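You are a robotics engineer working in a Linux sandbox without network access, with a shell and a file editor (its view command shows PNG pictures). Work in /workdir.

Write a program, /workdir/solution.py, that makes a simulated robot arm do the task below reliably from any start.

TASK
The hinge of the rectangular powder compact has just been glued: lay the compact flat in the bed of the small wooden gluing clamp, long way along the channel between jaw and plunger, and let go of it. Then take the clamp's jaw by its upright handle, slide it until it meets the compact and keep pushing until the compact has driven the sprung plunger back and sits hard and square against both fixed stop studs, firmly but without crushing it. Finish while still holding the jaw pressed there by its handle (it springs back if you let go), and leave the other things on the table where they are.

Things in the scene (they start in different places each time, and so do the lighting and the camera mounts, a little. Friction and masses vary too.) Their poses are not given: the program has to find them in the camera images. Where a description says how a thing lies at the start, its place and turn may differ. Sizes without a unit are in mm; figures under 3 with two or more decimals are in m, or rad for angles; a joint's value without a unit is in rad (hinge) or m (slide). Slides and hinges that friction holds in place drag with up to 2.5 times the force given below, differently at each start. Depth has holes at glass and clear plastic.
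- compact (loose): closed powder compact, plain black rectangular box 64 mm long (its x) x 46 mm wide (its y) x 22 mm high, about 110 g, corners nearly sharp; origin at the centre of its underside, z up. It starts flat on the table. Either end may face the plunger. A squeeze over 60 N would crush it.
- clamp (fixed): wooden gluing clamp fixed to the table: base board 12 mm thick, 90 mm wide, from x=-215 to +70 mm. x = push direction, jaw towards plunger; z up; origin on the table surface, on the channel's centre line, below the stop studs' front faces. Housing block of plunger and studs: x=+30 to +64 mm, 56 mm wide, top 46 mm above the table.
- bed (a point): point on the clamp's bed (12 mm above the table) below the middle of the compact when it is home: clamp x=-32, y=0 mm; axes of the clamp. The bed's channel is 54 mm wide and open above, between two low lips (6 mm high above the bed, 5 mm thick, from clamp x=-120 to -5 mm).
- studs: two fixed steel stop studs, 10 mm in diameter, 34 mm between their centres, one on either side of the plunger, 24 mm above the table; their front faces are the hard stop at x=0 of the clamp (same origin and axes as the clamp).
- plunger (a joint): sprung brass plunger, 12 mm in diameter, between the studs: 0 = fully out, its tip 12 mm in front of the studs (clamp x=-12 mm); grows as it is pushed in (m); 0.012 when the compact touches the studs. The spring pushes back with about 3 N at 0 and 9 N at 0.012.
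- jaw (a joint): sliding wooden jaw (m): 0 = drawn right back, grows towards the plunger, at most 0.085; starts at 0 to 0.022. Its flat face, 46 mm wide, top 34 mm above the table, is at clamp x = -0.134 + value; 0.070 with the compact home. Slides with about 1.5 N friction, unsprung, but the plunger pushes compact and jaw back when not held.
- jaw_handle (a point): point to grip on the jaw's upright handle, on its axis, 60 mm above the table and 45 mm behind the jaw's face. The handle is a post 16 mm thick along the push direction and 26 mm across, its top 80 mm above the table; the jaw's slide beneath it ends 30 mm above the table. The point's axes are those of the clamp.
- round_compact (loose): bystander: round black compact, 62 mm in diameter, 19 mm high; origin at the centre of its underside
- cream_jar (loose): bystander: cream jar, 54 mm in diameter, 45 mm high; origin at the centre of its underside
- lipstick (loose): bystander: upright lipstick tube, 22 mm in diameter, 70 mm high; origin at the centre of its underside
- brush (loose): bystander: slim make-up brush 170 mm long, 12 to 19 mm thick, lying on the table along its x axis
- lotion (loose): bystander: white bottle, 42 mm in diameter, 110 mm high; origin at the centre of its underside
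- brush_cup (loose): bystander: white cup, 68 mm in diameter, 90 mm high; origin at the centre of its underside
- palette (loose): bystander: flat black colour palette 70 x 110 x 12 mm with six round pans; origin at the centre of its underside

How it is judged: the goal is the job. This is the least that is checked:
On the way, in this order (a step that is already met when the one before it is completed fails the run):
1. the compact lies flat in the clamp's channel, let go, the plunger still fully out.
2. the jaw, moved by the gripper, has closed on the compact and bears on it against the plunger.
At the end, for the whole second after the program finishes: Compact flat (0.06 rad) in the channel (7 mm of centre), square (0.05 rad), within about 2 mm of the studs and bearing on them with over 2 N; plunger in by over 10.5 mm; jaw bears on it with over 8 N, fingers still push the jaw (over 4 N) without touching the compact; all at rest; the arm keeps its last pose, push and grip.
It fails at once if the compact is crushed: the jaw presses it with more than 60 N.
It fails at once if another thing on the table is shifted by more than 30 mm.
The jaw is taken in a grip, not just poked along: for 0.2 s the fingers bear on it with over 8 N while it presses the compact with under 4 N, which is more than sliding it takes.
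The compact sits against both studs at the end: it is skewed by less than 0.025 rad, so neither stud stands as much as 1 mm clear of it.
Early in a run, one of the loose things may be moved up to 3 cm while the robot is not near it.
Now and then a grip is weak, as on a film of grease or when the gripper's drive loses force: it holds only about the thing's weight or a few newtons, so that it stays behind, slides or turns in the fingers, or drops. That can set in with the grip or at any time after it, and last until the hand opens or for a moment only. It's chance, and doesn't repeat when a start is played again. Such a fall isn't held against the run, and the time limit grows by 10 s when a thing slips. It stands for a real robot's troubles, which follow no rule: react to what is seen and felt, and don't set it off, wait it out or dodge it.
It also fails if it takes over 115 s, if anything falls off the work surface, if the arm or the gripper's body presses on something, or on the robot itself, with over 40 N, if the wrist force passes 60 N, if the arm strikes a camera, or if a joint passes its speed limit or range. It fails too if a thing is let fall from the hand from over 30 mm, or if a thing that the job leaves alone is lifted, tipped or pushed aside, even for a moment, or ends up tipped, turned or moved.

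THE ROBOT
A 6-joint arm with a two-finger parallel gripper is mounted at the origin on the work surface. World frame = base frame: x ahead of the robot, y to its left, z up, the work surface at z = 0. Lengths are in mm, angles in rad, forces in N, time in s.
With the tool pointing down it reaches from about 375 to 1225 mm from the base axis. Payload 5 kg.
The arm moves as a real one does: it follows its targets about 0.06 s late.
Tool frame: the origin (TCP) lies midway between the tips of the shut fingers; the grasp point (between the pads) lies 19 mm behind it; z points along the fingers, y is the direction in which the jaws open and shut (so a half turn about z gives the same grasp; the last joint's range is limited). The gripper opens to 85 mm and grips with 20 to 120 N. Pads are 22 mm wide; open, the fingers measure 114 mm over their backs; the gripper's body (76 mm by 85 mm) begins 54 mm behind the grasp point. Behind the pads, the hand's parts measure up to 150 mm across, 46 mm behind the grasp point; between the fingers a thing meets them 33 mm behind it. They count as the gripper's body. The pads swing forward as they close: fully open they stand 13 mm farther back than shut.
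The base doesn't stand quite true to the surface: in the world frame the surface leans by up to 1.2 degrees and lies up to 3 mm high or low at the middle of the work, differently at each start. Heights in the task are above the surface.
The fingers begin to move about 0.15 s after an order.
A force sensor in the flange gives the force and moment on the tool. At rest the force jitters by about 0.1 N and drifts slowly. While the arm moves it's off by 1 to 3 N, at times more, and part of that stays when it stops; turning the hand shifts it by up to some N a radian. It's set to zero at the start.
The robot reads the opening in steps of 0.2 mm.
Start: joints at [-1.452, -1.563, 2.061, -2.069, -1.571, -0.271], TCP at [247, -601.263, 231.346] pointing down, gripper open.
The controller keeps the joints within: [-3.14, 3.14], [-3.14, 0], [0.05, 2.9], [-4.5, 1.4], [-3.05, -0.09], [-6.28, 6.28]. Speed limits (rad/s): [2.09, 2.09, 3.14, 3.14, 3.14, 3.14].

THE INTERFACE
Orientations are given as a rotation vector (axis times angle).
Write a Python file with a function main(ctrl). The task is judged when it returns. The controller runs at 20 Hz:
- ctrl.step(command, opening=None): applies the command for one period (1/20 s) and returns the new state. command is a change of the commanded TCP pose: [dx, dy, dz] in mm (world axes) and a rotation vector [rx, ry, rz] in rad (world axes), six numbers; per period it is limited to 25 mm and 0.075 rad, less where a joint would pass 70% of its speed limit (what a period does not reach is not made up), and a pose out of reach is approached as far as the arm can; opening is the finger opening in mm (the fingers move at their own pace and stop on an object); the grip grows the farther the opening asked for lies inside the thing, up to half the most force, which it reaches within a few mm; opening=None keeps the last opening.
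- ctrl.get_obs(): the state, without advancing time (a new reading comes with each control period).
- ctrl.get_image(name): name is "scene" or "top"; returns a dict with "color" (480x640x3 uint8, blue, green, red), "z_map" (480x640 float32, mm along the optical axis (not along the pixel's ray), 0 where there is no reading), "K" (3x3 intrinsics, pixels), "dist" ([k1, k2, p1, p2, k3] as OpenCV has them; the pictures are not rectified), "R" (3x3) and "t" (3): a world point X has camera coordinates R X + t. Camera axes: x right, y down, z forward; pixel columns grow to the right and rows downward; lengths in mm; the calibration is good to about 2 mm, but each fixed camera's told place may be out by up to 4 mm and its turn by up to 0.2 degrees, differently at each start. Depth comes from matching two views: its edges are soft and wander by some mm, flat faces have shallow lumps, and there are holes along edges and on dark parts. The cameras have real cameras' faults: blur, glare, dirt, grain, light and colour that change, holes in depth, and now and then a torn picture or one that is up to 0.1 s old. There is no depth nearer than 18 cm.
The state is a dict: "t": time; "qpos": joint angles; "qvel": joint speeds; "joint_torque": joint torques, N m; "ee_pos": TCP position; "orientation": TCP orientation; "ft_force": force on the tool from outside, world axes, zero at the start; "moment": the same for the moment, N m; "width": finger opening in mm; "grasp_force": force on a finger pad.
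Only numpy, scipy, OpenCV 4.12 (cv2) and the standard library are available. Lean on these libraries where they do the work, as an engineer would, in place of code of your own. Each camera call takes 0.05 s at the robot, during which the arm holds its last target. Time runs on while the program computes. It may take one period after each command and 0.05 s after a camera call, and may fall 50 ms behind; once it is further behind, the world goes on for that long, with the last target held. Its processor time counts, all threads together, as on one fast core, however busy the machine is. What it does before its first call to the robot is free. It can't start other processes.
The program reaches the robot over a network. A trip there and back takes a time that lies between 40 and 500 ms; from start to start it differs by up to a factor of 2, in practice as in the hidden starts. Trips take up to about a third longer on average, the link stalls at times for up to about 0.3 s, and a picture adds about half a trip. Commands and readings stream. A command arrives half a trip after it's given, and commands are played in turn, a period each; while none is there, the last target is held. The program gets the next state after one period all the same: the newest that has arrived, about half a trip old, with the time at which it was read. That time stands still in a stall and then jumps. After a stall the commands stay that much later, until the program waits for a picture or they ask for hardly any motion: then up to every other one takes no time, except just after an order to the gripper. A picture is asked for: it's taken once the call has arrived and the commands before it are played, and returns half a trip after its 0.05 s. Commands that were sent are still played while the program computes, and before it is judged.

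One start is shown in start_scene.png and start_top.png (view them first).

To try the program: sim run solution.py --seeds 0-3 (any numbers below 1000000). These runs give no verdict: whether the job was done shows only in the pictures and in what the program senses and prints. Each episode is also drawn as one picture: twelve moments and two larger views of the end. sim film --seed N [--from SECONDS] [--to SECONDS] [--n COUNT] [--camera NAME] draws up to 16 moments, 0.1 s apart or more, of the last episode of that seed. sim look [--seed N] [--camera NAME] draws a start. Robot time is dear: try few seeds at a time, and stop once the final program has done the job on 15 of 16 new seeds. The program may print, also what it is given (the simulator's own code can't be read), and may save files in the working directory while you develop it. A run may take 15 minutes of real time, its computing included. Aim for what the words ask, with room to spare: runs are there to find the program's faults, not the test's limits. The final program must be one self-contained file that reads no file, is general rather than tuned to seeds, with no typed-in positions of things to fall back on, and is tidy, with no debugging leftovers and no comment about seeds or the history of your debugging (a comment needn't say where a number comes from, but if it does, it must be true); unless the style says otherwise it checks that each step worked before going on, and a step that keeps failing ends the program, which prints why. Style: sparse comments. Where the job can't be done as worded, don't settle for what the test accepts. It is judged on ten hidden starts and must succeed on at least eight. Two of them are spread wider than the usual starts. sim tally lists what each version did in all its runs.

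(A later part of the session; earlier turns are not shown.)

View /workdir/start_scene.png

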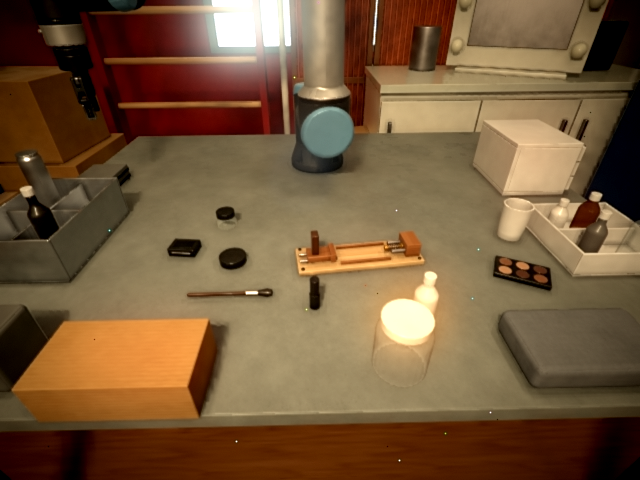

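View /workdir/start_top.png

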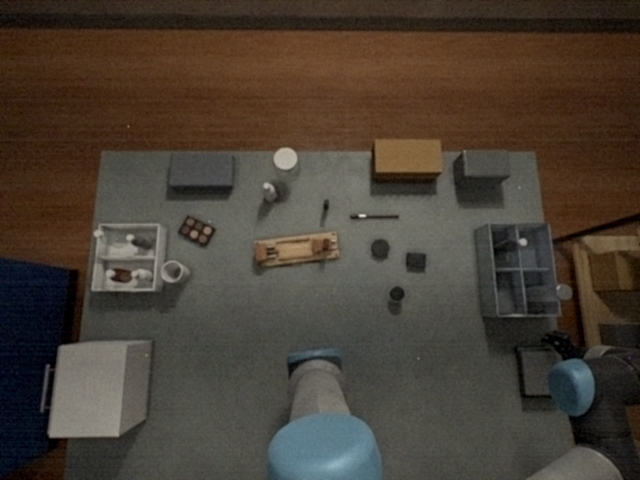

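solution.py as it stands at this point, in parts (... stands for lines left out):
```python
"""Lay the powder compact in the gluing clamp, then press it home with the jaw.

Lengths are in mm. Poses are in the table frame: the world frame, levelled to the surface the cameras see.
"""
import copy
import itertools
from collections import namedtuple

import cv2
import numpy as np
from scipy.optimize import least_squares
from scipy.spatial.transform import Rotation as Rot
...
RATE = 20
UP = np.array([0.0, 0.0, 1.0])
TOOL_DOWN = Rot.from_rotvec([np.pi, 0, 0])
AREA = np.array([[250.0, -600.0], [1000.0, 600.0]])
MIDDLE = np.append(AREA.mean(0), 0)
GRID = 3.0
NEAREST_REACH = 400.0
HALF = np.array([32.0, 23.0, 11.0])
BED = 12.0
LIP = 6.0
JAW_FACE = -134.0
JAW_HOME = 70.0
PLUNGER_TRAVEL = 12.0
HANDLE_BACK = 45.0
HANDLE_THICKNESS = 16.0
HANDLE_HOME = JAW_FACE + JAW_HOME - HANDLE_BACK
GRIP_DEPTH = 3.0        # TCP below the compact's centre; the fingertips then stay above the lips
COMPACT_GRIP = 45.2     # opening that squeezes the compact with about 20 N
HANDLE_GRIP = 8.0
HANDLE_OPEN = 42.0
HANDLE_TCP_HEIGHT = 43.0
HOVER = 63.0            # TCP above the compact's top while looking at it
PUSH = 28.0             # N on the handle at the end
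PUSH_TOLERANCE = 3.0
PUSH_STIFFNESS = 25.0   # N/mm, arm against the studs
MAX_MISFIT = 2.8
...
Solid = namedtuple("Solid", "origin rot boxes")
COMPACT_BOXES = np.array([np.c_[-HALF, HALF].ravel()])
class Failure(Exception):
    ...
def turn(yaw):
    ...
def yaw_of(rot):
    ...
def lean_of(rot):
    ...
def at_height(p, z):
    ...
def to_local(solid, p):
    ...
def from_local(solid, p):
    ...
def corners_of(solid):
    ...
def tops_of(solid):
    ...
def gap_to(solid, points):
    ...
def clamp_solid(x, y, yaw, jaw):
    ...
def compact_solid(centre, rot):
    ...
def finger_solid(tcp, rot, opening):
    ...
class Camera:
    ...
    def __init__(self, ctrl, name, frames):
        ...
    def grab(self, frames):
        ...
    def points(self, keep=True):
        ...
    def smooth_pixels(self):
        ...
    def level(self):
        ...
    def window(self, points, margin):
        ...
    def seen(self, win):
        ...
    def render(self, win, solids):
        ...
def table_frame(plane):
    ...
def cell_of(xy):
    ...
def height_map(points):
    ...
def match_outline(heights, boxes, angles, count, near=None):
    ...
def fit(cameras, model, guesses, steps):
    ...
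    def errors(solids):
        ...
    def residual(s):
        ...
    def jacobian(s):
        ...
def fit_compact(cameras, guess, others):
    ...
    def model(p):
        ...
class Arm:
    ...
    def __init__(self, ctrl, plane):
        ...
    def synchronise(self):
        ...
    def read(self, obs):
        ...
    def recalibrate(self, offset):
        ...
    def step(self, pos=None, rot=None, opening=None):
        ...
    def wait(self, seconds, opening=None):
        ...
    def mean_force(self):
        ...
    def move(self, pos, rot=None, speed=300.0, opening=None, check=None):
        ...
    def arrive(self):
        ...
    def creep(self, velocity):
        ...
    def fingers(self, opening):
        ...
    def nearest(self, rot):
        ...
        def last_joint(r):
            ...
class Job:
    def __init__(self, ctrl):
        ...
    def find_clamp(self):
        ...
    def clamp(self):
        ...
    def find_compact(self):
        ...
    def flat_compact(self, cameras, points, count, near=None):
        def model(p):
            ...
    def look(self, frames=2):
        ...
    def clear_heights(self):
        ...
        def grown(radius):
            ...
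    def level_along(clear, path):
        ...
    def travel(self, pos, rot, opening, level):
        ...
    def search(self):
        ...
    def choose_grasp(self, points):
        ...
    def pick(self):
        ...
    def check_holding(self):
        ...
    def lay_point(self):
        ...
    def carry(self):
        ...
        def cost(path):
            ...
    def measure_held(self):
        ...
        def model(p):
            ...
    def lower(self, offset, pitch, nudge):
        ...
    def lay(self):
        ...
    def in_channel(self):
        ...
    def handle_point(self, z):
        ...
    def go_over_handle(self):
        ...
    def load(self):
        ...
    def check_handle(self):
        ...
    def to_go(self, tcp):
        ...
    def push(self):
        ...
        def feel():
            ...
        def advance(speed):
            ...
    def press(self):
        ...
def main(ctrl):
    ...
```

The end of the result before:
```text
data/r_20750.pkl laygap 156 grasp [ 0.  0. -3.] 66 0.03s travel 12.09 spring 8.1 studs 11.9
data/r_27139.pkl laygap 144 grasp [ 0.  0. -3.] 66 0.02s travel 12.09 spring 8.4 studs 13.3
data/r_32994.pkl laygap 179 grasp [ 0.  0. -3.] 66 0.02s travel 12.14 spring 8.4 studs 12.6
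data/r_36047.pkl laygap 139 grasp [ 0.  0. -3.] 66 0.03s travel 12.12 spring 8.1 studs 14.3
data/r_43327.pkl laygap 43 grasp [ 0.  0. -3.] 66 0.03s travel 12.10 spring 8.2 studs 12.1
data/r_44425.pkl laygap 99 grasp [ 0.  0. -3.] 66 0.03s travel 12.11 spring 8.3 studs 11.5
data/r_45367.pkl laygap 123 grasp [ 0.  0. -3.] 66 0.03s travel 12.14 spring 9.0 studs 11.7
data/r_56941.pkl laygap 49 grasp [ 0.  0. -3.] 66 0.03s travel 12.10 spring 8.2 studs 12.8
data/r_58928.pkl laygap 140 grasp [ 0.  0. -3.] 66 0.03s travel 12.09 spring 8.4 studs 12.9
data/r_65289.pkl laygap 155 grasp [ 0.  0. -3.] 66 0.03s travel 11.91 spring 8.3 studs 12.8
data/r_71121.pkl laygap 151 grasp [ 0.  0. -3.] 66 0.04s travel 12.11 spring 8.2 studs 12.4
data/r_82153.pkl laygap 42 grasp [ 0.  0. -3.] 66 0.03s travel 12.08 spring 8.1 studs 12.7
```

```bash
cd /workdir; python3 - <<'E'
s=open('inj.py').read()
s=s.replace(" '36047'"," '58928': [('carry', lambda: np.hypot(loc()[0] + 67, loc()[1]) < 55, 50)],\n '44425': [('carry', lambda: np.hypot(loc()[0] + 69, loc()[1]) < 48, 50)],\n '36047'")
open('inj.py','w').write(s)
E
cat solution.py dbg.py inj.py > devi.py; sim run devi.py --seeds 1,7,10 | grep -v "fit \['top'\]\|find_compact"
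```

```text
seed 1: ran (69.63 s, 2.58 s of it while the program computed)
  peaks (forces smoothed over 0.04 s; joint_speed as a share of its limit): {'wrist_N': 26.07, 'joint_speed': 0.42}
  printed:
       fit ['scene'] [628.64 279.28   1.93   6.24] 1.05
       fit ['scene', 'top'] [ 459.2  -135.53    1.12] 1.14
       fit ['scene', 'top'] [ 537.52 -333.1     2.48] 3.18
       fit ['scene', 'top'] [666.13 425.9    3.08] 7.40
       fit ['scene'] [ 482.95 -146.43    1.12] 0.89
     10.3 pick tcp_c [-352.01  283.54    8.12] F [0.98 4.63 2.58] w 45.5 g 19.0  
    INJECT carry [-75.58  69.21  47.98]
    13.7 s: the compact slipped out of the fingers
       fit ['scene', 'top'] [-1.13 -2.75 -1.33 -0.01 -0.02  0.12] 1.06
       fit ['scene', 'top'] [ -8.73  -7.4  -19.67  -0.29   0.35  -0.21] 3.32
       fit ['scene', 'top'] [-19.38  -8.1   19.87   0.03  -0.05   0.33] 2.41
       fit ['scene', 'top'] [ -0.3   -2.73 -29.05  -0.76  -0.67   0.05] 3.46
       fit ['scene', 'top'] [ 15.15 -34.61 -22.06  -1.27  -1.01  -0.29] 2.83
     20.8 search tcp_c [-694.69  666.43  229.66] F [0.23 0.02 0.02] w 64.1 g 0.0  
     20.8 in_channel tcp_c [-694.69  666.43  229.66] F [0.23 0.02 0.02] w 64.1 g 0.0 False (array([-51.27,  81.26,  10.34]), np.float64(0.019))
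       fit ['scene'] [568.44 205.33   2.2 ] 0.80
     31.3 pick tcp_c [-51.74  81.2   12.13] F [ 0.75 -1.4   2.24] w 45.5 g 17.2  
     32.6 carry tcp_c [-61.95  34.79  50.18] F [-0.25 -1.12 -2.19] w 45.5 g 17.2  
       fit ['scene'] [-1.26  0.16  0.08 -0.02  5.55] 1.26
     42.8 lower tcp_c [-68.44  -0.21  24.24] F [0.47 1.88 5.64] w 45.5 g 17.8 True 
       fit ['scene'] [-0.06  0.01 -0.06 -0.01  0.02  0.02] 0.85
     48.2 in_channel tcp_c [-171.27    0.    109.99] F [ 7.36 -4.44  0.11] w 41.9 g 0.0 True (array([-69.6 ,   0.05,  22.94]), np.float64(0.025))
     68.0 push tcp_c [-111.6     0.15   43.13] F [-19.19  -1.89  -1.56] w 15.3 g 59.5  
    68.0 s: the compact is home (-2.6 mm from where the cameras put it), pressed with 26 N
    key 82153
seed 7: ran (71.3 s, 2.2 s of it while the program computed)
  peaks (forces smoothed over 0.04 s; joint_speed as a share of its limit): {'wrist_N': 24.87, 'joint_speed': 0.57}
  printed:
       fit ['scene'] [651.74 196.9    1.35   6.11] 0.85
       fit ['scene', 'top'] [ 510.78 -205.55    0.46] 1.39
       fit ['scene', 'top'] [366.78 -95.94   2.42] 3.86
       fit ['scene', 'top'] [677.01 420.     1.38] 7.49
       fit ['scene'] [ 510.14 -205.94    0.47] 1.07
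      9.8 pick tcp_c [-422.56   50.81    8.11] F [-3.89  1.04  3.24] w 45.5 g 17.4  
    INJECT carry [-74.1   38.84  41.87]
     13.1 carry tcp_c [-75.77  54.08  41.85] F [-1.89 -1.18  0.07] w 45.5 g 17.4  
    15.5 s: the compact slipped out of the fingers
       fit ['scene', 'top'] [-3.07 -1.87 -2.99  0.07  0.17  0.08] 1.14
       fit ['scene', 'top'] [ 2.97 -4.01 -4.28  0.03  0.06  0.13] 3.96
       fit ['scene', 'top'] [22.44 16.12 32.01  0.3   0.37  0.08] 6.34
       fit ['scene', 'top'] [  2.85  -2.57 -19.25  -0.66   0.04   0.56] 3.92
       fit ['scene', 'top'] [  4.59  -2.95 -18.26   0.57  -0.31  -0.38] 3.98
     22.3 search tcp_c [-861.02  221.7   241.9 ] F [-1.7  -0.45  0.21] w 64.1 g 0.0  
     22.3 in_channel tcp_c [-861.02  221.7   241.9 ] F [-1.7  -0.45  0.21] w 64.1 g 0.0 False (array([-70.1 ,   6.34,  25.45]), np.float64(0.181))
       fit ['scene'] [-0.46  0.07 -0.    0.   -0.01  0.  ] 0.84
     32.1 pick tcp_c [-70.16   6.52  26.55] F [-2.34 -0.48  2.64] w 45.5 g 16.0  
     32.9 carry tcp_c [-70.06   1.84  41.47] F [-1.98 -0.75 -1.17] w 45.5 g 15.9  
       fit ['scene'] [-0.58  1.04  0.36  0.04 -4.31] 1.49
     42.5 lower tcp_c [-69.31  -0.15  24.14] F [-3.82  0.77  5.58] w 45.5 g 16.5 True 
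       fit ['scene'] [ 0.   -0.06  0.07 -0.   -0.   -0.  ] 0.80
     47.9 in_channel tcp_c [-171.71    0.02  109.99] F [1.11 2.85 0.13] w 41.9 g 0.0 True (array([-69.91,  -0.02,  23.07]), np.float64(0.002))
     69.7 push tcp_c [-107.74   -0.17   43.25] F [-24.08   2.86   1.33] w 15.3 g 59.5  
    69.7 s: the compact is home (+1.3 mm from where the cameras put it), pressed with 25 N
    key 44425
seed 10: ran (75.13 s, 2.27 s of it while the program computed)
  peaks (forces smoothed over 0.04 s; joint_speed as a share of its limit): {'wrist_N': 26.01, 'joint_speed': 0.5}
  printed:
       fit ['scene'] [566.78 196.38   1.29   9.35] 0.86
       fit ['scene', 'top'] [ 614.51 -214.51    0.32] 1.20
       fit ['scene', 'top'] [ 568.63 -300.5     1.99] 3.23
       fit ['scene', 'top'] [631.88 424.58   1.65] 7.57
       fit ['scene'] [ 615.08 -214.7     0.33] 1.04
     11.7 pick tcp_c [-378.33 -161.7     8.13] F [-1.97 -2.22  2.45] w 45.5 g 18.7  
    INJECT carry [-46.   -49.72  44.83]
     15.0 carry tcp_c [-52.22 -35.71  44.78] F [-0.83 -4.89 -1.07] w 46.1 g 3.9  
    17.8 s: the compact slipped out of the fingers
       fit ['scene', 'top'] [-2.11 -3.72 -0.2  -0.02 -0.25  0.05] 1.44
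       fit ['scene', 'top'] [-7.76 -0.96 -2.12  0.17  0.39  0.08] 2.83
       fit ['scene', 'top'] [-16.33  31.89  41.99   0.86   0.34   0.15] 8.12
       fit ['scene', 'top'] [  5.01   6.14 -20.82  -0.2    0.16  -0.99] 3.50
       fit ['scene', 'top'] [ -4.77 -26.33  -4.01  -1.55   0.06  -0.26] 1.21
     25.1 search tcp_c [-851.59   86.41  232.04] F [-1.3  -4.6   0.11] w 64.1 g 0.0  
     25.1 in_channel tcp_c [-851.59   86.41  232.04] F [-1.3  -4.6   0.11] w 64.1 g 0.0 False (array([-53.13, -20.  ,  27.99]), np.float64(0.233))
       fit ['scene'] [-0.26  0.37 -0.82 -0.01 -0.03 -0.03] 0.98
     36.0 pick tcp_c [-52.69 -20.51  24.41] F [-1.81 -2.79  5.81] w 45.7 g 22.3  
     37.1 carry tcp_c [-55.63 -15.97  44.26] F [-1.71 -5.57 -1.34] w 45.5 g 22.1  
       fit ['scene'] [-0.21 -1.96  4.63 -0.   -4.09] 2.17
     46.5 lower tcp_c [-67.72  -0.09  21.15] F [-2.47 -3.59  3.31] w 45.5 g 22.3 True 
       fit ['scene'] [-0.34  0.91 -0.17  0.04  0.02  0.02] 0.94
     52.6 in_channel tcp_c [-167.82   -0.    109.99] F [-2.17 -0.95  0.09] w 41.9 g 0.0 True (array([-67.14,   0.58,  22.83]), np.float64(0.045))
     73.3 push tcp_c [-109.75    0.28   43.16] F [-28.25  -0.78   1.55] w 15.3 g 59.5  
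    73.3 s: the compact is home (-0.8 mm from where the cameras put it), pressed with 26 N
    key 58928
seed 1 drawn, picture: /workdir/pics/film_30_1.png
seed 7 drawn, picture: /workdir/pics/film_30_7.png
seed 10 drawn, picture: /workdir/pics/film_30_10.png
3 run
```

```bash
cd /workdir; sed -n '/^# -* moving/,$p' solution.py; awk 'length>125' solution.py; sim run solution.py --seeds 100-107
```

```text
# ---------------------------------------------------------------- moving

class Arm:
    """Moves in the table frame. An orientation is the hand's turn away from pointing straight down."""

    def __init__(self, ctrl, plane):
        self.ctrl = ctrl
        self.origin, self.tilt = table_frame(plane)
        self.read(ctrl.get_obs())
        self.fresh = True
        self.synchronise()

    def synchronise(self):
        self.pos = self.tcp
        self.rot = self.tilt.inv() * Rot.from_rotvec(self.obs["orientation"]) * TOOL_DOWN

    def read(self, obs):
        self.obs = obs
        self.tcp = self.tilt.inv().apply(obs["ee_pos"] - self.origin)
        self.force = self.tilt.inv().apply(obs["ft_force"])
        self.width, self.grip = obs["width"], obs["grasp_force"]

    def recalibrate(self, offset):
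        """The cameras see the hand this far from where it was thought to be."""
        self.origin = self.origin - self.tilt.apply(offset)
        self.pos, self.tcp = self.pos + offset, self.tcp + offset

    def step(self, pos=None, rot=None, opening=None):
        pos, rot = self.pos if pos is None else pos, self.rot if rot is None else rot
        change = self.tilt.apply([pos - self.pos, (rot * self.rot.inv()).as_rotvec()])
        last = self.obs["t"]
        self.read(self.ctrl.step(change.ravel(), opening))
        self.pos, self.rot, self.fresh = pos, rot, self.obs["t"] > last

    def wait(self, seconds, opening=None):
        end = self.obs["t"] + seconds
        self.step(opening=opening)
        while self.obs["t"] < end:
            self.step()

    def mean_force(self):
        forces = []
        for _ in range(4):
            self.step()
            forces.append(self.force)
        return np.mean(forces, 0)

    def move(self, pos, rot=None, speed=300.0, opening=None, check=None):
        p0, r0 = self.pos, self.rot
        swing = np.zeros(3) if rot is None else (rot * r0.inv()).as_rotvec()
        seconds = max(1.5 * np.linalg.norm(pos - p0) / speed, 1.5 * np.linalg.norm(swing) / 1.2,
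                      np.sqrt(np.linalg.norm(pos - p0) / 200), 0.2)
        for u in np.linspace(0, 1, int(seconds * RATE) + 2)[1:]:
            u = u * u * (3 - 2 * u)
            self.step(p0 + (pos - p0) * u, Rot.from_rotvec(swing * u) * r0, opening)
            if check:
                check()

    def arrive(self):
        """Wait until the arm rests at its target, making up for motion that the controller cut short."""
        pos, rot = self.pos, self.rot
        for _ in range(3):
            for _ in range(2 * RATE):
                self.step()
                if np.linalg.norm(self.tcp - pos) < 2 and np.abs(self.obs["qvel"]).max() < 0.02:
                    return
            self.synchronise()
            self.move(pos, rot)
        raise Failure("the arm does not reach its target")

    def creep(self, velocity):
        """One period of slow motion; none while the link stalls, as contact could not be felt then."""
        self.step(self.pos + velocity / RATE * self.fresh)

    def fingers(self, opening):
        """Order an opening and wait until the fingers have come to rest."""
        self.wait(0.8, opening)
        for _ in range(12):
            width, grip = self.width, self.grip
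            self.wait(0.15)
            if abs(self.width - width) < 0.3 and abs(self.grip - grip) < 2 and (grip > 1 or abs(width - opening) < 2):
                return

    def nearest(self, rot):
        """Of two grasps half a turn apart, the one that leaves the last joint nearer its middle."""
        def last_joint(r):
            return abs(self.obs["qpos"][5] - (r * self.rot.inv()).as_rotvec()[2])

        return min(rot, rot * turn(np.pi), key=lambda r: (r * self.rot.inv()).magnitude() + 0.1 * last_joint(r))


# ---------------------------------------------------------------- the job

class Job:
    def __init__(self, ctrl):
        self.scene, self.top = self.cameras = Camera(ctrl, "scene", 2), Camera(ctrl, "top", 2)
        self.arm = Arm(ctrl, (self.scene.plane + self.top.plane) / 2)
        self.park = self.arm.pos
        self.find_clamp()
        self.find_compact()

    def find_clamp(self):
        heights = height_map(self.top.points())
        rough = match_outline(heights, clamp_solid(0, 0, 0, 11).boxes, np.radians(np.arange(0, 360, 6)), 1)[0]
        guesses = [[*rough, jaw] for jaw in (3, 11, 19)]
        fits, misfits = zip(*(fit([c], lambda p: [clamp_solid(*p)], guesses, [1.5, 1.5, 0.01, 2]) for c in self.cameras))
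        if max(misfits) > 2 * MAX_MISFIT or np.linalg.norm(fits[0][:2] - fits[1][:2]) > 20:
            raise Failure("the clamp was not found")
        *self.clamp_pose, self.jaw = np.mean(fits, 0)
        for camera, own in zip(self.cameras, fits):
            camera.eye[:2] += self.clamp_pose[:2] - own[:2]

    @property
    def clamp(self):
        return clamp_solid(*self.clamp_pose, self.jaw)

    def find_compact(self):
        for _ in range(4):
            points = self.top.points()
            self.compact, misfit = self.flat_compact(self.cameras, points, 3)
            if misfit < 0.8 * MAX_MISFIT:
                self.backdrop = self.obstacles = height_map(points[gap_to(self.compact, points) > 9])
                return
            for camera in self.cameras:
                camera.grab(3)
        raise Failure("the compact was not found")

    def flat_compact(self, cameras, points, count, near=None):
        def model(p):
            return [compact_solid([p[0], p[1], HALF[2]], turn(p[2])), self.clamp]

        places = match_outline(height_map(points), COMPACT_BOXES, np.radians(np.arange(0, 180, 10)), count, near)
        fits = [fit(cameras, model, [p, p + [0, 0, np.pi / 2]], [1.5, 1.5, 0.05]) for p in places]
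        params, misfit = min(fits, key=lambda f: f[1])
        return model(params)[0], misfit

    def look(self, frames=2):
        self.arm.arrive()
        self.scene.grab(frames)
        self.arm.step()

    def clear_heights(self):
        """Per map cell, the lowest level at which a held compact, the fingers and the knuckles pass over."""
        def grown(radius):
            size = 2 * int(radius / GRID) + 1
            return cv2.dilate(self.obstacles, cv2.getStructuringElement(cv2.MORPH_ELLIPSE, (size, size)))

        return np.maximum(grown(52), grown(90) - 55) + 13

    @staticmethod
    def level_along(clear, path):
        line = np.vstack([np.linspace(a[:2], b[:2], 40) for a, b in zip(path, path[1:])])
        return clear[tuple(np.clip(cell_of(line), 0, np.array(clear.shape) - 1).T)].max()

    def travel(self, pos, rot, opening, level):
        """Empty-handed: up, across and down."""
        arm = self.arm
        level = max(level, pos[2], arm.pos[2], min(self.level_along(self.clear_heights(), [arm.pos, pos]), self.park[2]))
        if level > arm.pos[2] + 1:
            arm.move(at_height(arm.pos, level))
        arm.move(at_height(pos, level), arm.nearest(rot), speed=400, opening=opening)
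        if level > pos[2] + 1:
            arm.move(pos)

    # ------------------------------------------------------------ the compact

    def search(self):
        """Clear the cameras' view and find the compact wherever and however it has come to lie."""
        self.travel(self.park, self.arm.rot, 64, self.park[2])
        self.look()
        self.top.grab(2)
        heights = height_map(self.top.points())
        new = np.where(heights < 90, np.maximum(heights - self.backdrop, 0), 0).astype(np.float32)
        fits = []
        for stance in (Rot.identity(), *Rot.from_rotvec([[np.pi / 2, 0, 0], [0, np.pi / 2, 0]])):
            extent = np.abs(stance.apply(HALF))
            outline = np.array([np.c_[-extent, extent].ravel()])
            for x, y, yaw in match_outline(new, outline, np.radians(np.arange(0, 180, 12)), 2):
                i, j = cell_of(np.array([x, y]))
                z = max(np.median(heights[max(i - 2, 0):i + 3, max(j - 2, 0):j + 3]) - extent[2], extent[2])
                if new[i, j] > 6:
                    fits.append(fit_compact(self.cameras, compact_solid([x, y, z], turn(yaw) * stance), [self.clamp]))
        self.compact, misfit = min(fits, key=lambda f: f[1], default=(self.compact, np.inf))
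        if misfit > MAX_MISFIT:
            raise Failure("the compact is nowhere to be seen")

    def choose_grasp(self, points):
        """TCP, orientation and opening across the compact's width that keep the fingers clear of its neighbours."""
        compact, clamp = self.compact, self.clamp
        points = points[(points[:, 2] > 7) & (np.linalg.norm(points - compact.origin, axis=1) < 120)]
        points = np.vstack([points[(gap_to(compact, points) > 7) & (gap_to(clamp, points) > 7)], tops_of(clamp)])
        points = points[np.argsort(np.linalg.norm(points - compact.origin, axis=1))[:2000]]
        rot = self.arm.nearest(compact.rot)
        options = []
        for opening, shift, rise in itertools.product((66, 58), (0, 8, -8, 16, -16), (0, 4)):
            tcp = from_local(compact, [shift, 0, rise - GRIP_DEPTH])
            gaps = np.minimum(*(gap_to(finger_solid(tcp, rot, w), points) for w in (opening, 2 * HALF[1])))
            gap = np.sort(gaps)[4]
            options.append((4 * np.sqrt(min(gap, 8)) - 0.1 * abs(shift) - 0.4 * rise + 0.1 * opening, gap, tcp, opening))
        _, gap, tcp, opening = max(options, key=lambda o: o[0])
        if gap < 0.5:
            raise Failure("there is no room for the fingers beside the compact")
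        return tcp, rot, opening

    def pick(self):
        arm = self.arm
        if lean_of(self.compact.rot) > 0.7:
            raise Failure("the compact stands on its edge")
        hover = self.compact.origin + (HALF[2] + HOVER) * UP
        hover[2] = max(hover[2], self.level_along(self.clear_heights(), [hover, hover]) + 10)
        self.travel(hover, turn(yaw_of(self.compact.rot)), 66, 150)

        self.look()
        points = self.scene.points(self.scene.smooth_pixels())
        points = points[points[:, 2] < hover[2] - 8]
        if self.compact.origin[2] < HALF[2] + 3:
            self.compact, misfit = self.flat_compact([self.scene], points, 1, near=self.compact.origin)
        else:
            self.compact, misfit = fit_compact([self.scene], self.compact, [self.clamp])
        if misfit > MAX_MISFIT:
            raise Failure("the compact is not where it was")
        self.obstacles = np.maximum(self.backdrop, height_map(points[gap_to(self.compact, points) > 9]))

        tcp, rot, opening = self.choose_grasp(points)
        arm.move(tcp + rot.apply(UP) * (hover[2] - tcp[2] - 10), rot, opening=opening)
        arm.move(tcp, speed=100)
        arm.fingers(COMPACT_GRIP)
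        if arm.grip < 10 or abs(arm.width - 2 * HALF[1]) > 2:
            raise Failure(f"no firm grip on the compact ({arm.grip:.0f} N at {arm.width:.1f} mm)")

    def check_holding(self):
        if self.arm.grip < 0.3 and self.arm.width < 2 * HALF[1] - 0.3:
            raise Failure("the compact slipped out of the fingers")

    def lay_point(self):
        return from_local(self.clamp, [(JAW_FACE + self.jaw - PLUNGER_TRAVEL) / 2, 0, BED + HALF[2]])

    def carry(self):
        """Take the lowest way to the channel, so that a dropped compact falls little and onto bare table."""
        arm, goal, clear = self.arm, self.lay_point(), self.clear_heights()
        start = arm.pos
        middle = (start + goal) / 2
        paths = [[start, goal]] + [[start, middle + [dx, dy, 0], goal]
                                   for dx, dy in itertools.product(range(-210, 211, 30), repeat=2)
                                   if np.hypot(*(middle[:2] + [dx, dy])) > NEAREST_REACH + 30]

        def cost(path):
            return self.level_along(clear, path) + 0.08 * np.linalg.norm(np.diff(path, axis=0), axis=1).sum() + len(path)

        path = min(paths, key=cost)
        level = max(self.level_along(clear, path) + HALF[2] - GRIP_DEPTH, start[2] + 15)
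        arm.move(at_height(start, level), speed=120, check=self.check_holding)
        for p in path[1:]:
            arm.move(at_height(p, level), arm.nearest(self.clamp.rot), speed=280, check=self.check_holding)
        arm.move(goal + 28 * UP, speed=120, check=self.check_holding)

    def measure_held(self):
        """See the held compact over the channel. The fingers centre it, which ties the camera to the arm sideways.

        Returns the compact's centre from the TCP, and its pitch, both in the clamp's axes.
        """
        arm, clamp = self.arm, self.clamp
        self.look(3)
        self.check_holding()

        def model(p):
            x, y, z, pitch, hand_x = p
            return [compact_solid(arm.tcp + clamp.rot.apply([x, y, z]), clamp.rot * Rot.from_rotvec([0, pitch, 0])),
                    finger_solid(arm.tcp + clamp.rot.apply([hand_x, y, 0]), clamp.rot, 2 * HALF[1]), clamp]

        guesses = [[x, 0, GRIP_DEPTH - drop, pitch, 0]
                   for x in (-16, -8, 0, 8, 16) for drop in (0, 6) for pitch in (-0.6, -0.3, 0, 0.3, 0.6)]
        (x, y, z, pitch, hand_x), misfit = fit([self.scene], model, guesses, [1.5, 1.5, 1.5, 0.04, 1.5])
        if misfit > 1.3 * MAX_MISFIT or abs(y) > 8:
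            print("The held compact is not seen clearly; lowering it by feel.")
            return GRIP_DEPTH * UP, 0.0
        arm.recalibrate(clamp.rot.apply([0, y, 0]))
        return np.array([x, 0, z]), pitch

    def lower(self, offset, pitch, nudge):
        """Lower the held compact until it is felt to land. False if it lands too soon, as on a lip."""
        arm, clamp = self.arm, self.clamp
        righting = np.clip(-pitch, -0.3, 0.3) if abs(pitch) > 0.08 else 0.0
        fix = Rot.from_rotvec([0, righting, 0])
        left = abs(pitch + righting) if righting else 0.0
        droop = HALF[0] * np.sin(left) + HALF[2] * (np.cos(left) - 1)
        target = self.lay_point() + clamp.rot.apply([0, nudge, droop] - fix.apply(offset))
        arm.move(at_height(target, arm.pos[2]), clamp.rot * fix * clamp.rot.inv() * arm.rot)
        arm.move(target + 15 * UP, speed=60, check=self.check_holding)
        arm.arrive()
        free = arm.mean_force()[2]
        while arm.force[2] - free < 2.5 and arm.pos[2] > target[2] - 4:
            arm.creep(-UP * np.clip(0.4 * (arm.pos[2] - target[2]), 1.2, 4))
            self.check_holding()
        landing = arm.tcp[2] - target[2]
        arm.move(at_height(arm.pos, max(arm.pos[2], arm.tcp[2])))
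        return landing < LIP - 2

    def lay(self):
        arm = self.arm
        above, rot = arm.pos, arm.rot
        for nudge in (0, 2.5, -2.5):
            arm.move(at_height(arm.pos, above[2]), rot, speed=100)
            if self.lower(*self.measure_held(), nudge):
                arm.fingers(58)
                return
        raise Failure("the compact does not go down into the channel")

    def in_channel(self):
        x, y, z = to_local(self.clamp, self.compact.origin)
        skew = np.sin(yaw_of(self.compact.rot) - self.clamp_pose[2])
        return (JAW_FACE + self.jaw + HALF[0] - 4 < x < -PLUNGER_TRAVEL - HALF[0] - 4 and abs(y) < 5.5
                and abs(z - BED - HALF[2]) < 2.5 and abs(skew) < 0.16 and lean_of(self.compact.rot) < 0.1)

    def handle_point(self, z):
        # Slightly ahead of the handle, so that the closing fingers never force the jaw against its rear stop.
        return from_local(self.clamp, [JAW_FACE + max(self.jaw, 5) - HANDLE_BACK + 1, 0, z])

    def go_over_handle(self):
        self.travel(self.handle_point(110), self.clamp.rot * turn(np.pi / 2), HANDLE_OPEN, 110)

    def load(self):
        """Bring the compact into the channel, starting afresh from wherever it ends up after a mishap."""
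        arm = self.arm
        for _ in range(4):
            try:
                self.pick()
                self.carry()
                self.lay()
                self.go_over_handle()
                self.look()
                self.compact, misfit = fit_compact([self.scene], compact_solid(self.lay_point(), self.clamp.rot), [self.clamp])
                if misfit < MAX_MISFIT and self.in_channel():
                    return
                raise Failure("the compact is not lying flat in the channel")
            except Failure as trouble:
                print(f"{arm.obs['t']:.1f} s: {trouble}")
                if arm.width < 55:
                    arm.fingers(58)
            self.search()
            if self.in_channel():
                self.go_over_handle()
                return
        raise Failure("the compact could not be laid in the channel")

    # ------------------------------------------------------------ the jaw

    def check_handle(self):
        if self.arm.grip < 20 or abs(self.arm.width - HANDLE_THICKNESS) > 3:
            raise Failure(f"no firm grip on the handle ({self.arm.grip:.0f} N at {self.arm.width:.1f} mm)")

    def to_go(self, tcp):
        return HANDLE_HOME - to_local(self.clamp, tcp)[0]

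    def push(self):
        """With the handle between the open fingers: grip it, slide the jaw up and press the compact home.

        Returns the force of the push.
        """
        arm = self.arm
        ahead = self.clamp.rot.apply([1, 0, 0])
        arm.wait(0.8)
        zero = arm.mean_force()
        arm.fingers(HANDLE_GRIP)
        self.check_handle()
        pushes = []

        def feel():
            self.check_handle()
            pushes.append((zero - arm.force) @ ahead)

        def advance(speed):
            load = arm.force - zero
            sideways = load - (load @ ahead) * ahead
            arm.creep(speed * ahead + np.clip(0.02 * sideways, -0.3, 0.3))
            feel()

        arm.move(arm.pos + ahead * max(self.to_go(arm.pos) - PLUNGER_TRAVEL - 6, 0), speed=25, check=feel)
        friction = np.clip(np.median(pushes[len(pushes) // 2:]), 1.5, 4.5)
        while self.to_go(arm.pos) > 6 and np.mean(pushes[-3:]) < friction + 5.5:
            advance(3.0)
        while pushes[-1] < friction + 13:
            if self.to_go(arm.pos) < -10:
                raise Failure("the jaw meets no stop")
            advance(0.9)

        for _ in range(8):
            for _ in range(RATE):
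                advance(0.0)
            error = PUSH - np.mean(pushes[-3:])
            if abs(error) < PUSH_TOLERANCE:
                return PUSH - error
            arm.move(arm.pos + ahead * error / PUSH_STIFFNESS, check=feel)
        raise Failure("the push does not settle")

    def press(self):
        arm = self.arm
        ahead = self.clamp.rot.apply([1, 0, 0])
        arm.move(self.handle_point(HANDLE_TCP_HEIGHT), speed=100)
        start = self.to_go(arm.pos)
        for _ in range(4):
            try:
                force, short = self.push(), self.to_go(arm.tcp)
                if abs(short) > 8:
                    raise Failure(f"the jaw stopped {short:.0f} mm short of home")
                print(f"{arm.obs['t']:.1f} s: the compact is home ({-short:+.1f} mm from where the cameras put it), "
                      f"pressed with {force:.0f} N")
                return
            except Failure as trouble:
                print(f"{arm.obs['t']:.1f} s: {trouble}")
            lag = max(arm.width - HANDLE_THICKNESS, 0) / 2
            back = min(max(self.to_go(arm.tcp) + lag, PLUNGER_TRAVEL + 6), start)
            arm.move(arm.pos + ahead * (self.to_go(arm.pos) - back), speed=40)
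            arm.fingers(HANDLE_OPEN)
        raise Failure("the compact could not be pressed home")


def main(ctrl):
    try:
        job = Job(ctrl)
        job.load()
        job.press()
    except Failure as trouble:
        print(f"Gave up: {trouble}")
                self.compact, misfit = fit_compact([self.scene], compact_solid(self.lay_point(), self.clamp.rot), [self.clamp])
seed 100: ran (53.79 s, 1.04 s of it while the program computed)
  peaks (forces smoothed over 0.04 s; joint_speed as a share of its limit): {'wrist_N': 25.85, 'joint_speed': 0.33}
  printed:
    52.1 s: the compact is home (+2.2 mm from where the cameras put it), pressed with 26 N
seed 101: ran (55.99 s, 0.98 s of it while the program computed)
  peaks (forces smoothed over 0.04 s; joint_speed as a share of its limit): {'wrist_N': 26.33, 'joint_speed': 0.42}
  printed:
    54.1 s: the compact is home (-0.4 mm from where the cameras put it), pressed with 27 N
seed 102: ran (52.18 s, 0.97 s of it while the program computed)
  peaks (forces smoothed over 0.04 s; joint_speed as a share of its limit): {'wrist_N': 26.04, 'joint_speed': 0.32}
  printed:
    50.4 s: the compact is home (-0.5 mm from where the cameras put it), pressed with 26 N
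seed 103: ran (55.05 s, 0.91 s of it while the program computed)
  peaks (forces smoothed over 0.04 s; joint_speed as a share of its limit): {'wrist_N': 25.96, 'joint_speed': 0.43}
  printed:
    53.2 s: the compact is home (-1.0 mm from where the cameras put it), pressed with 26 N
seed 104: ran (51.98 s, 0.86 s of it while the program computed)
  peaks (forces smoothed over 0.04 s; joint_speed as a share of its limit): {'wrist_N': 25.83, 'joint_speed': 0.42}
  printed:
    50.2 s: the compact is home (+0.1 mm from where the cameras put it), pressed with 25 N
seed 105: ran (59.33 s, 1.19 s of it while the program computed)
  peaks (forces smoothed over 0.04 s; joint_speed as a share of its limit): {'wrist_N': 26.59, 'joint_speed': 0.41}
  printed:
    57.4 s: the compact is home (-0.7 mm from where the cameras put it), pressed with 26 N
seed 106: ran (56.43 s, 1.44 s of it while the program computed)
  peaks (forces smoothed over 0.04 s; joint_speed as a share of its limit): {'wrist_N': 24.93, 'joint_speed': 0.46}
  printed:
    54.7 s: the compact is home (+2.4 mm from where the cameras put it), pressed with 26 N
seed 107: ran (58.16 s, 0.64 s of it while the program computed)
  peaks (forces smoothed over 0.04 s; joint_speed as a share of its limit): {'wrist_N': 26.29, 'joint_speed': 0.56}
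  printed:
    56.5 s: the compact is home (+3.5 mm from where the cameras put it), pressed with 26 N
seed 100 drawn, picture: /workdir/pics/film_38_100.png
seed 101 drawn, picture: /workdir/pics/film_38_101.png
seed 102 drawn, picture: /workdir/pics/film_38_102.png
seed 103 drawn, picture: /workdir/pics/film_38_103.png
seed 104 drawn, picture: /workdir/pics/film_38_104.png
seed 105 drawn, picture: /workdir/pics/film_38_105.png
seed 106 drawn, picture: /workdir/pics/film_38_106.png
seed 107 drawn, picture: /workdir/pics/film_38_107.png
8 run
```

```bash
cd /workdir; python3 - <<'E'
import ast
old=s=open('solution.py').read()
s=s.replace('the one that leaves the last joint nearer its middle.','the one that takes less turning and winds up the last joint less.')
s=s.replace('''fit_compact([self.scene], compact_solid(self.lay_point(), self.clamp.rot), [self.clamp])''','''fit_compact(
                    [self.scene], compact_solid(self.lay_point(), self.clamp.rot), [self.clamp])''')
def code(t):
    m=ast.parse(t)
    for n in ast.walk(m):
        if isinstance(n,ast.FunctionDef) and ast.get_docstring(n): n.body=n.body[1:]
    return ast.dump(m)
print('same code:',code(old)==code(s), 'copy used:', 'copy.' in s)
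open('solution.py','w').write(s.replace('import copy\n',''))
E
sim run solution.py --seeds 108-115 | grep -v printed:
```

```text
same code: True copy used: False
seed 108: ran (56.96 s, 1.08 s of it while the program computed)
  peaks (forces smoothed over 0.04 s; joint_speed as a share of its limit): {'wrist_N': 26.66, 'joint_speed': 0.46}
    55.1 s: the compact is home (+1.9 mm from where the cameras put it), pressed with 26 N
seed 109: ran (57.53 s, 0.83 s of it while the program computed)
  peaks (forces smoothed over 0.04 s; joint_speed as a share of its limit): {'wrist_N': 26.63, 'joint_speed': 0.43}
    55.6 s: the compact is home (+2.2 mm from where the cameras put it), pressed with 26 N
seed 110: ran (52.77 s, 0.76 s of it while the program computed)
  peaks (forces smoothed over 0.04 s; joint_speed as a share of its limit): {'wrist_N': 26.15, 'joint_speed': 0.41}
    51.1 s: the compact is home (+0.3 mm from where the cameras put it), pressed with 26 N
seed 111: ran (56.18 s, 1.16 s of it while the program computed)
  peaks (forces smoothed over 0.04 s; joint_speed as a share of its limit): {'wrist_N': 25.62, 'joint_speed': 0.42}
    54.5 s: the compact is home (+3.1 mm from where the cameras put it), pressed with 26 N
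seed 112: ran (51.98 s, 1.24 s of it while the program computed)
  peaks (forces smoothed over 0.04 s; joint_speed as a share of its limit): {'wrist_N': 25.62, 'joint_speed': 0.32}
    50.3 s: the compact is home (-0.8 mm from where the cameras put it), pressed with 25 N
seed 113: ran (50.54 s, 1.18 s of it while the program computed)
  peaks (forces smoothed over 0.04 s; joint_speed as a share of its limit): {'wrist_N': 25.33, 'joint_speed': 0.57}
    48.9 s: the compact is home (-0.4 mm from where the cameras put it), pressed with 26 N
seed 114: ran (52.45 s, 1.31 s of it while the program computed)
  peaks (forces smoothed over 0.04 s; joint_speed as a share of its limit): {'wrist_N': 25.59, 'joint_speed': 0.43}
    50.9 s: the compact is home (+1.3 mm from where the cameras put it), pressed with 26 N
seed 115: ran (57.27 s, 1.2 s of it while the program computed)
  peaks (forces smoothed over 0.04 s; joint_speed as a share of its limit): {'wrist_N': 25.73, 'joint_speed': 0.41}
    55.5 s: the compact is home (+3.5 mm from where the cameras put it), pressed with 26 N
seed 108 drawn, picture: /workdir/pics/film_46_108.png
seed 109 drawn, picture: /workdir/pics/film_46_109.png
seed 110 drawn, picture: /workdir/pics/film_46_110.png
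seed 111 drawn, picture: /workdir/pics/film_46_111.png
seed 112 drawn, picture: /workdir/pics/film_46_112.png
seed 113 drawn, picture: /workdir/pics/film_46_113.png
seed 114 drawn, picture: /workdir/pics/film_46_114.png
seed 115 drawn, picture: /workdir/pics/film_46_115.png
8 run
```

```bash
cd /workdir; python3 - <<'E'
import cv2,glob,numpy as np
a=[];b=[]
for s in range(100,116):
    im=cv2.imread(glob.glob(f'pics/film_*_{s}.png')[0])
    e=cv2.resize(im[830:1010,830:1110],(476,306),interpolation=cv2.INTER_CUBIC);cv2.putText(e,str(s),(5,20),0,.7,(0,255,255),2);a.append(e)
    d=cv2.absdiff(im[0:225,0:300],im[450:675,900:1200]).max(2)
    o=im[0:225,0:300].copy();o[d>25]=(0,0,255);b.append(cv2.resize(o[70:190,20:290],(476,212)))
for n,l in(('end',a),('diff',b)): cv2.imwrite(f'pics/{n}.png',np.vstack([np.hstack(l[i:i+4]) for i in range(0,16,4)]))
E
sim tally | tail -30
```

View /workdir/pics/end.png

View /workdir/pics/diff.png

```text
version 1, cap.py: 6 runs, on seeds 0-5; peak wrist force 0 N, highest fall 0 mm, largest shift of a thing to be left alone 0 mm
version 2, exp.py: 1 runs, on seeds 3; peak wrist force 46 N, highest fall 0 mm, largest shift of a thing to be left alone 0 mm
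version 3, exp.py: 3 runs, on seeds 0-2; peak wrist force 60 N, highest fall 1 mm, largest shift of a thing to be left alone 0 mm
version 4, dev.py: 4 runs, on seeds 0-3; peak wrist force 26 N, highest fall 0 mm, largest shift of a thing to be left alone 0 mm
version 5, dev.py: 8 runs, on seeds 4-11; peak wrist force 26 N, highest fall 0 mm, largest shift of a thing to be left alone 0 mm
version 6, devi.py: 5 runs, on seeds 0-3,5; peak wrist force 27 N, highest fall 25 mm, largest shift of a thing to be left alone 0 mm
version 7, devi.py: 3 runs, on seeds 1,7,10; peak wrist force 26 N, highest fall 20 mm, largest shift of a thing to be left alone 0 mm
version 8, solution.py: 8 runs, on seeds 100-107; peak wrist force 27 N, highest fall 0 mm, largest shift of a thing to be left alone 0 mm
version 9, solution.py as it stands: 8 runs, on seeds 108-115; peak wrist force 27 N, highest fall 0 mm, largest shift of a thing to be left alone 0 mm
```

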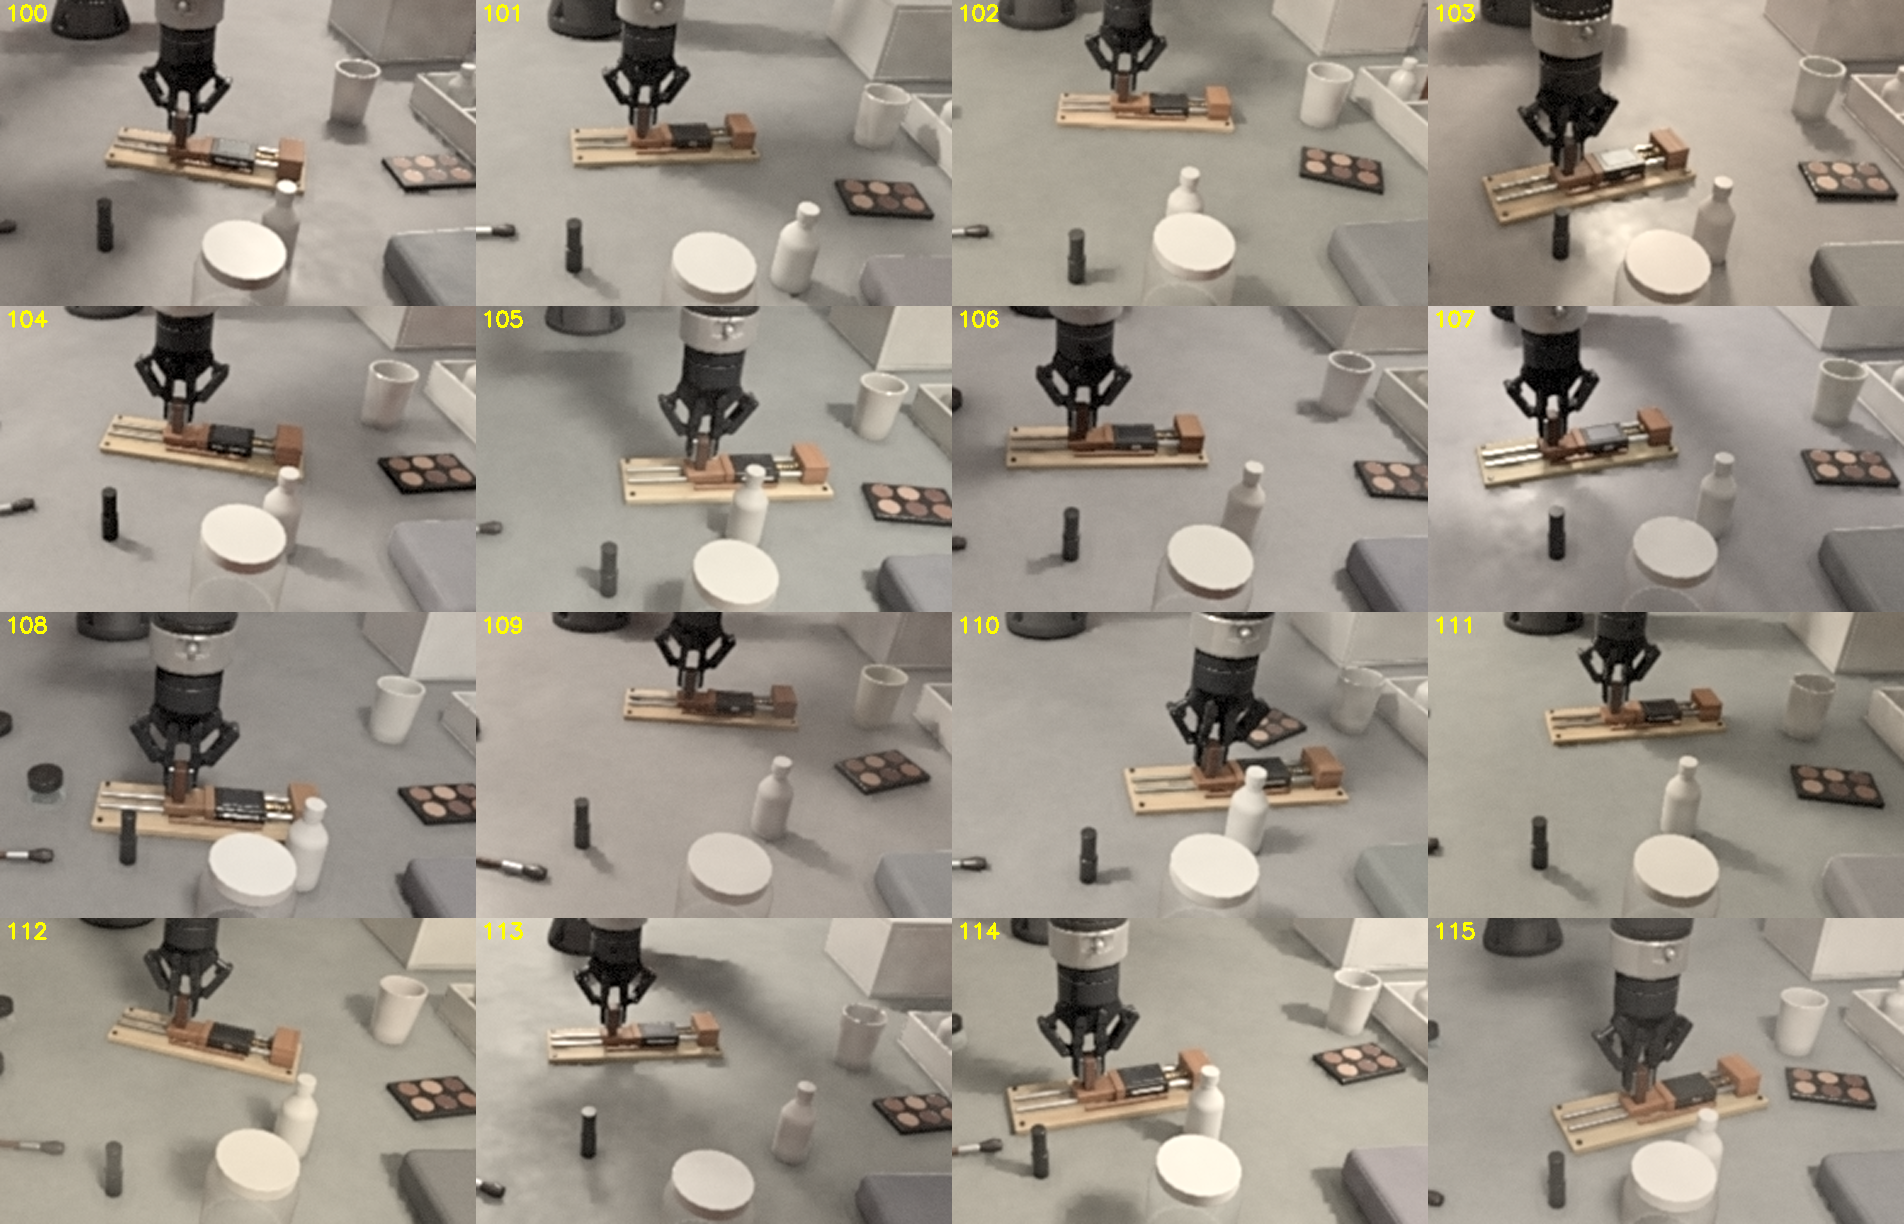

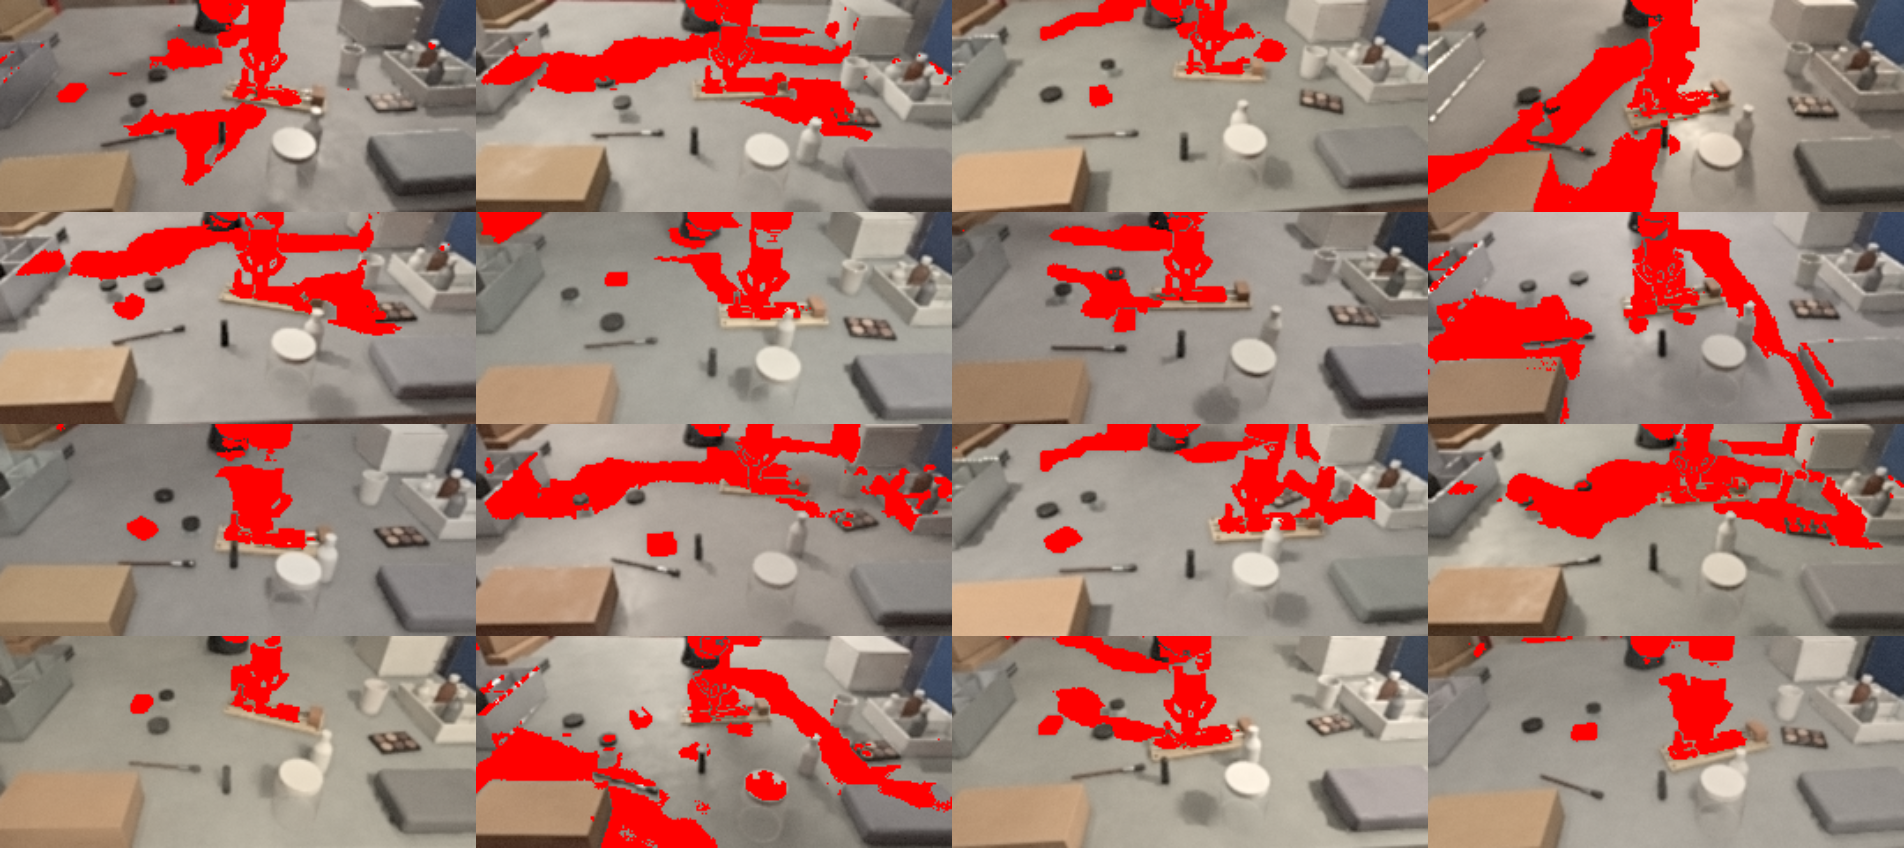

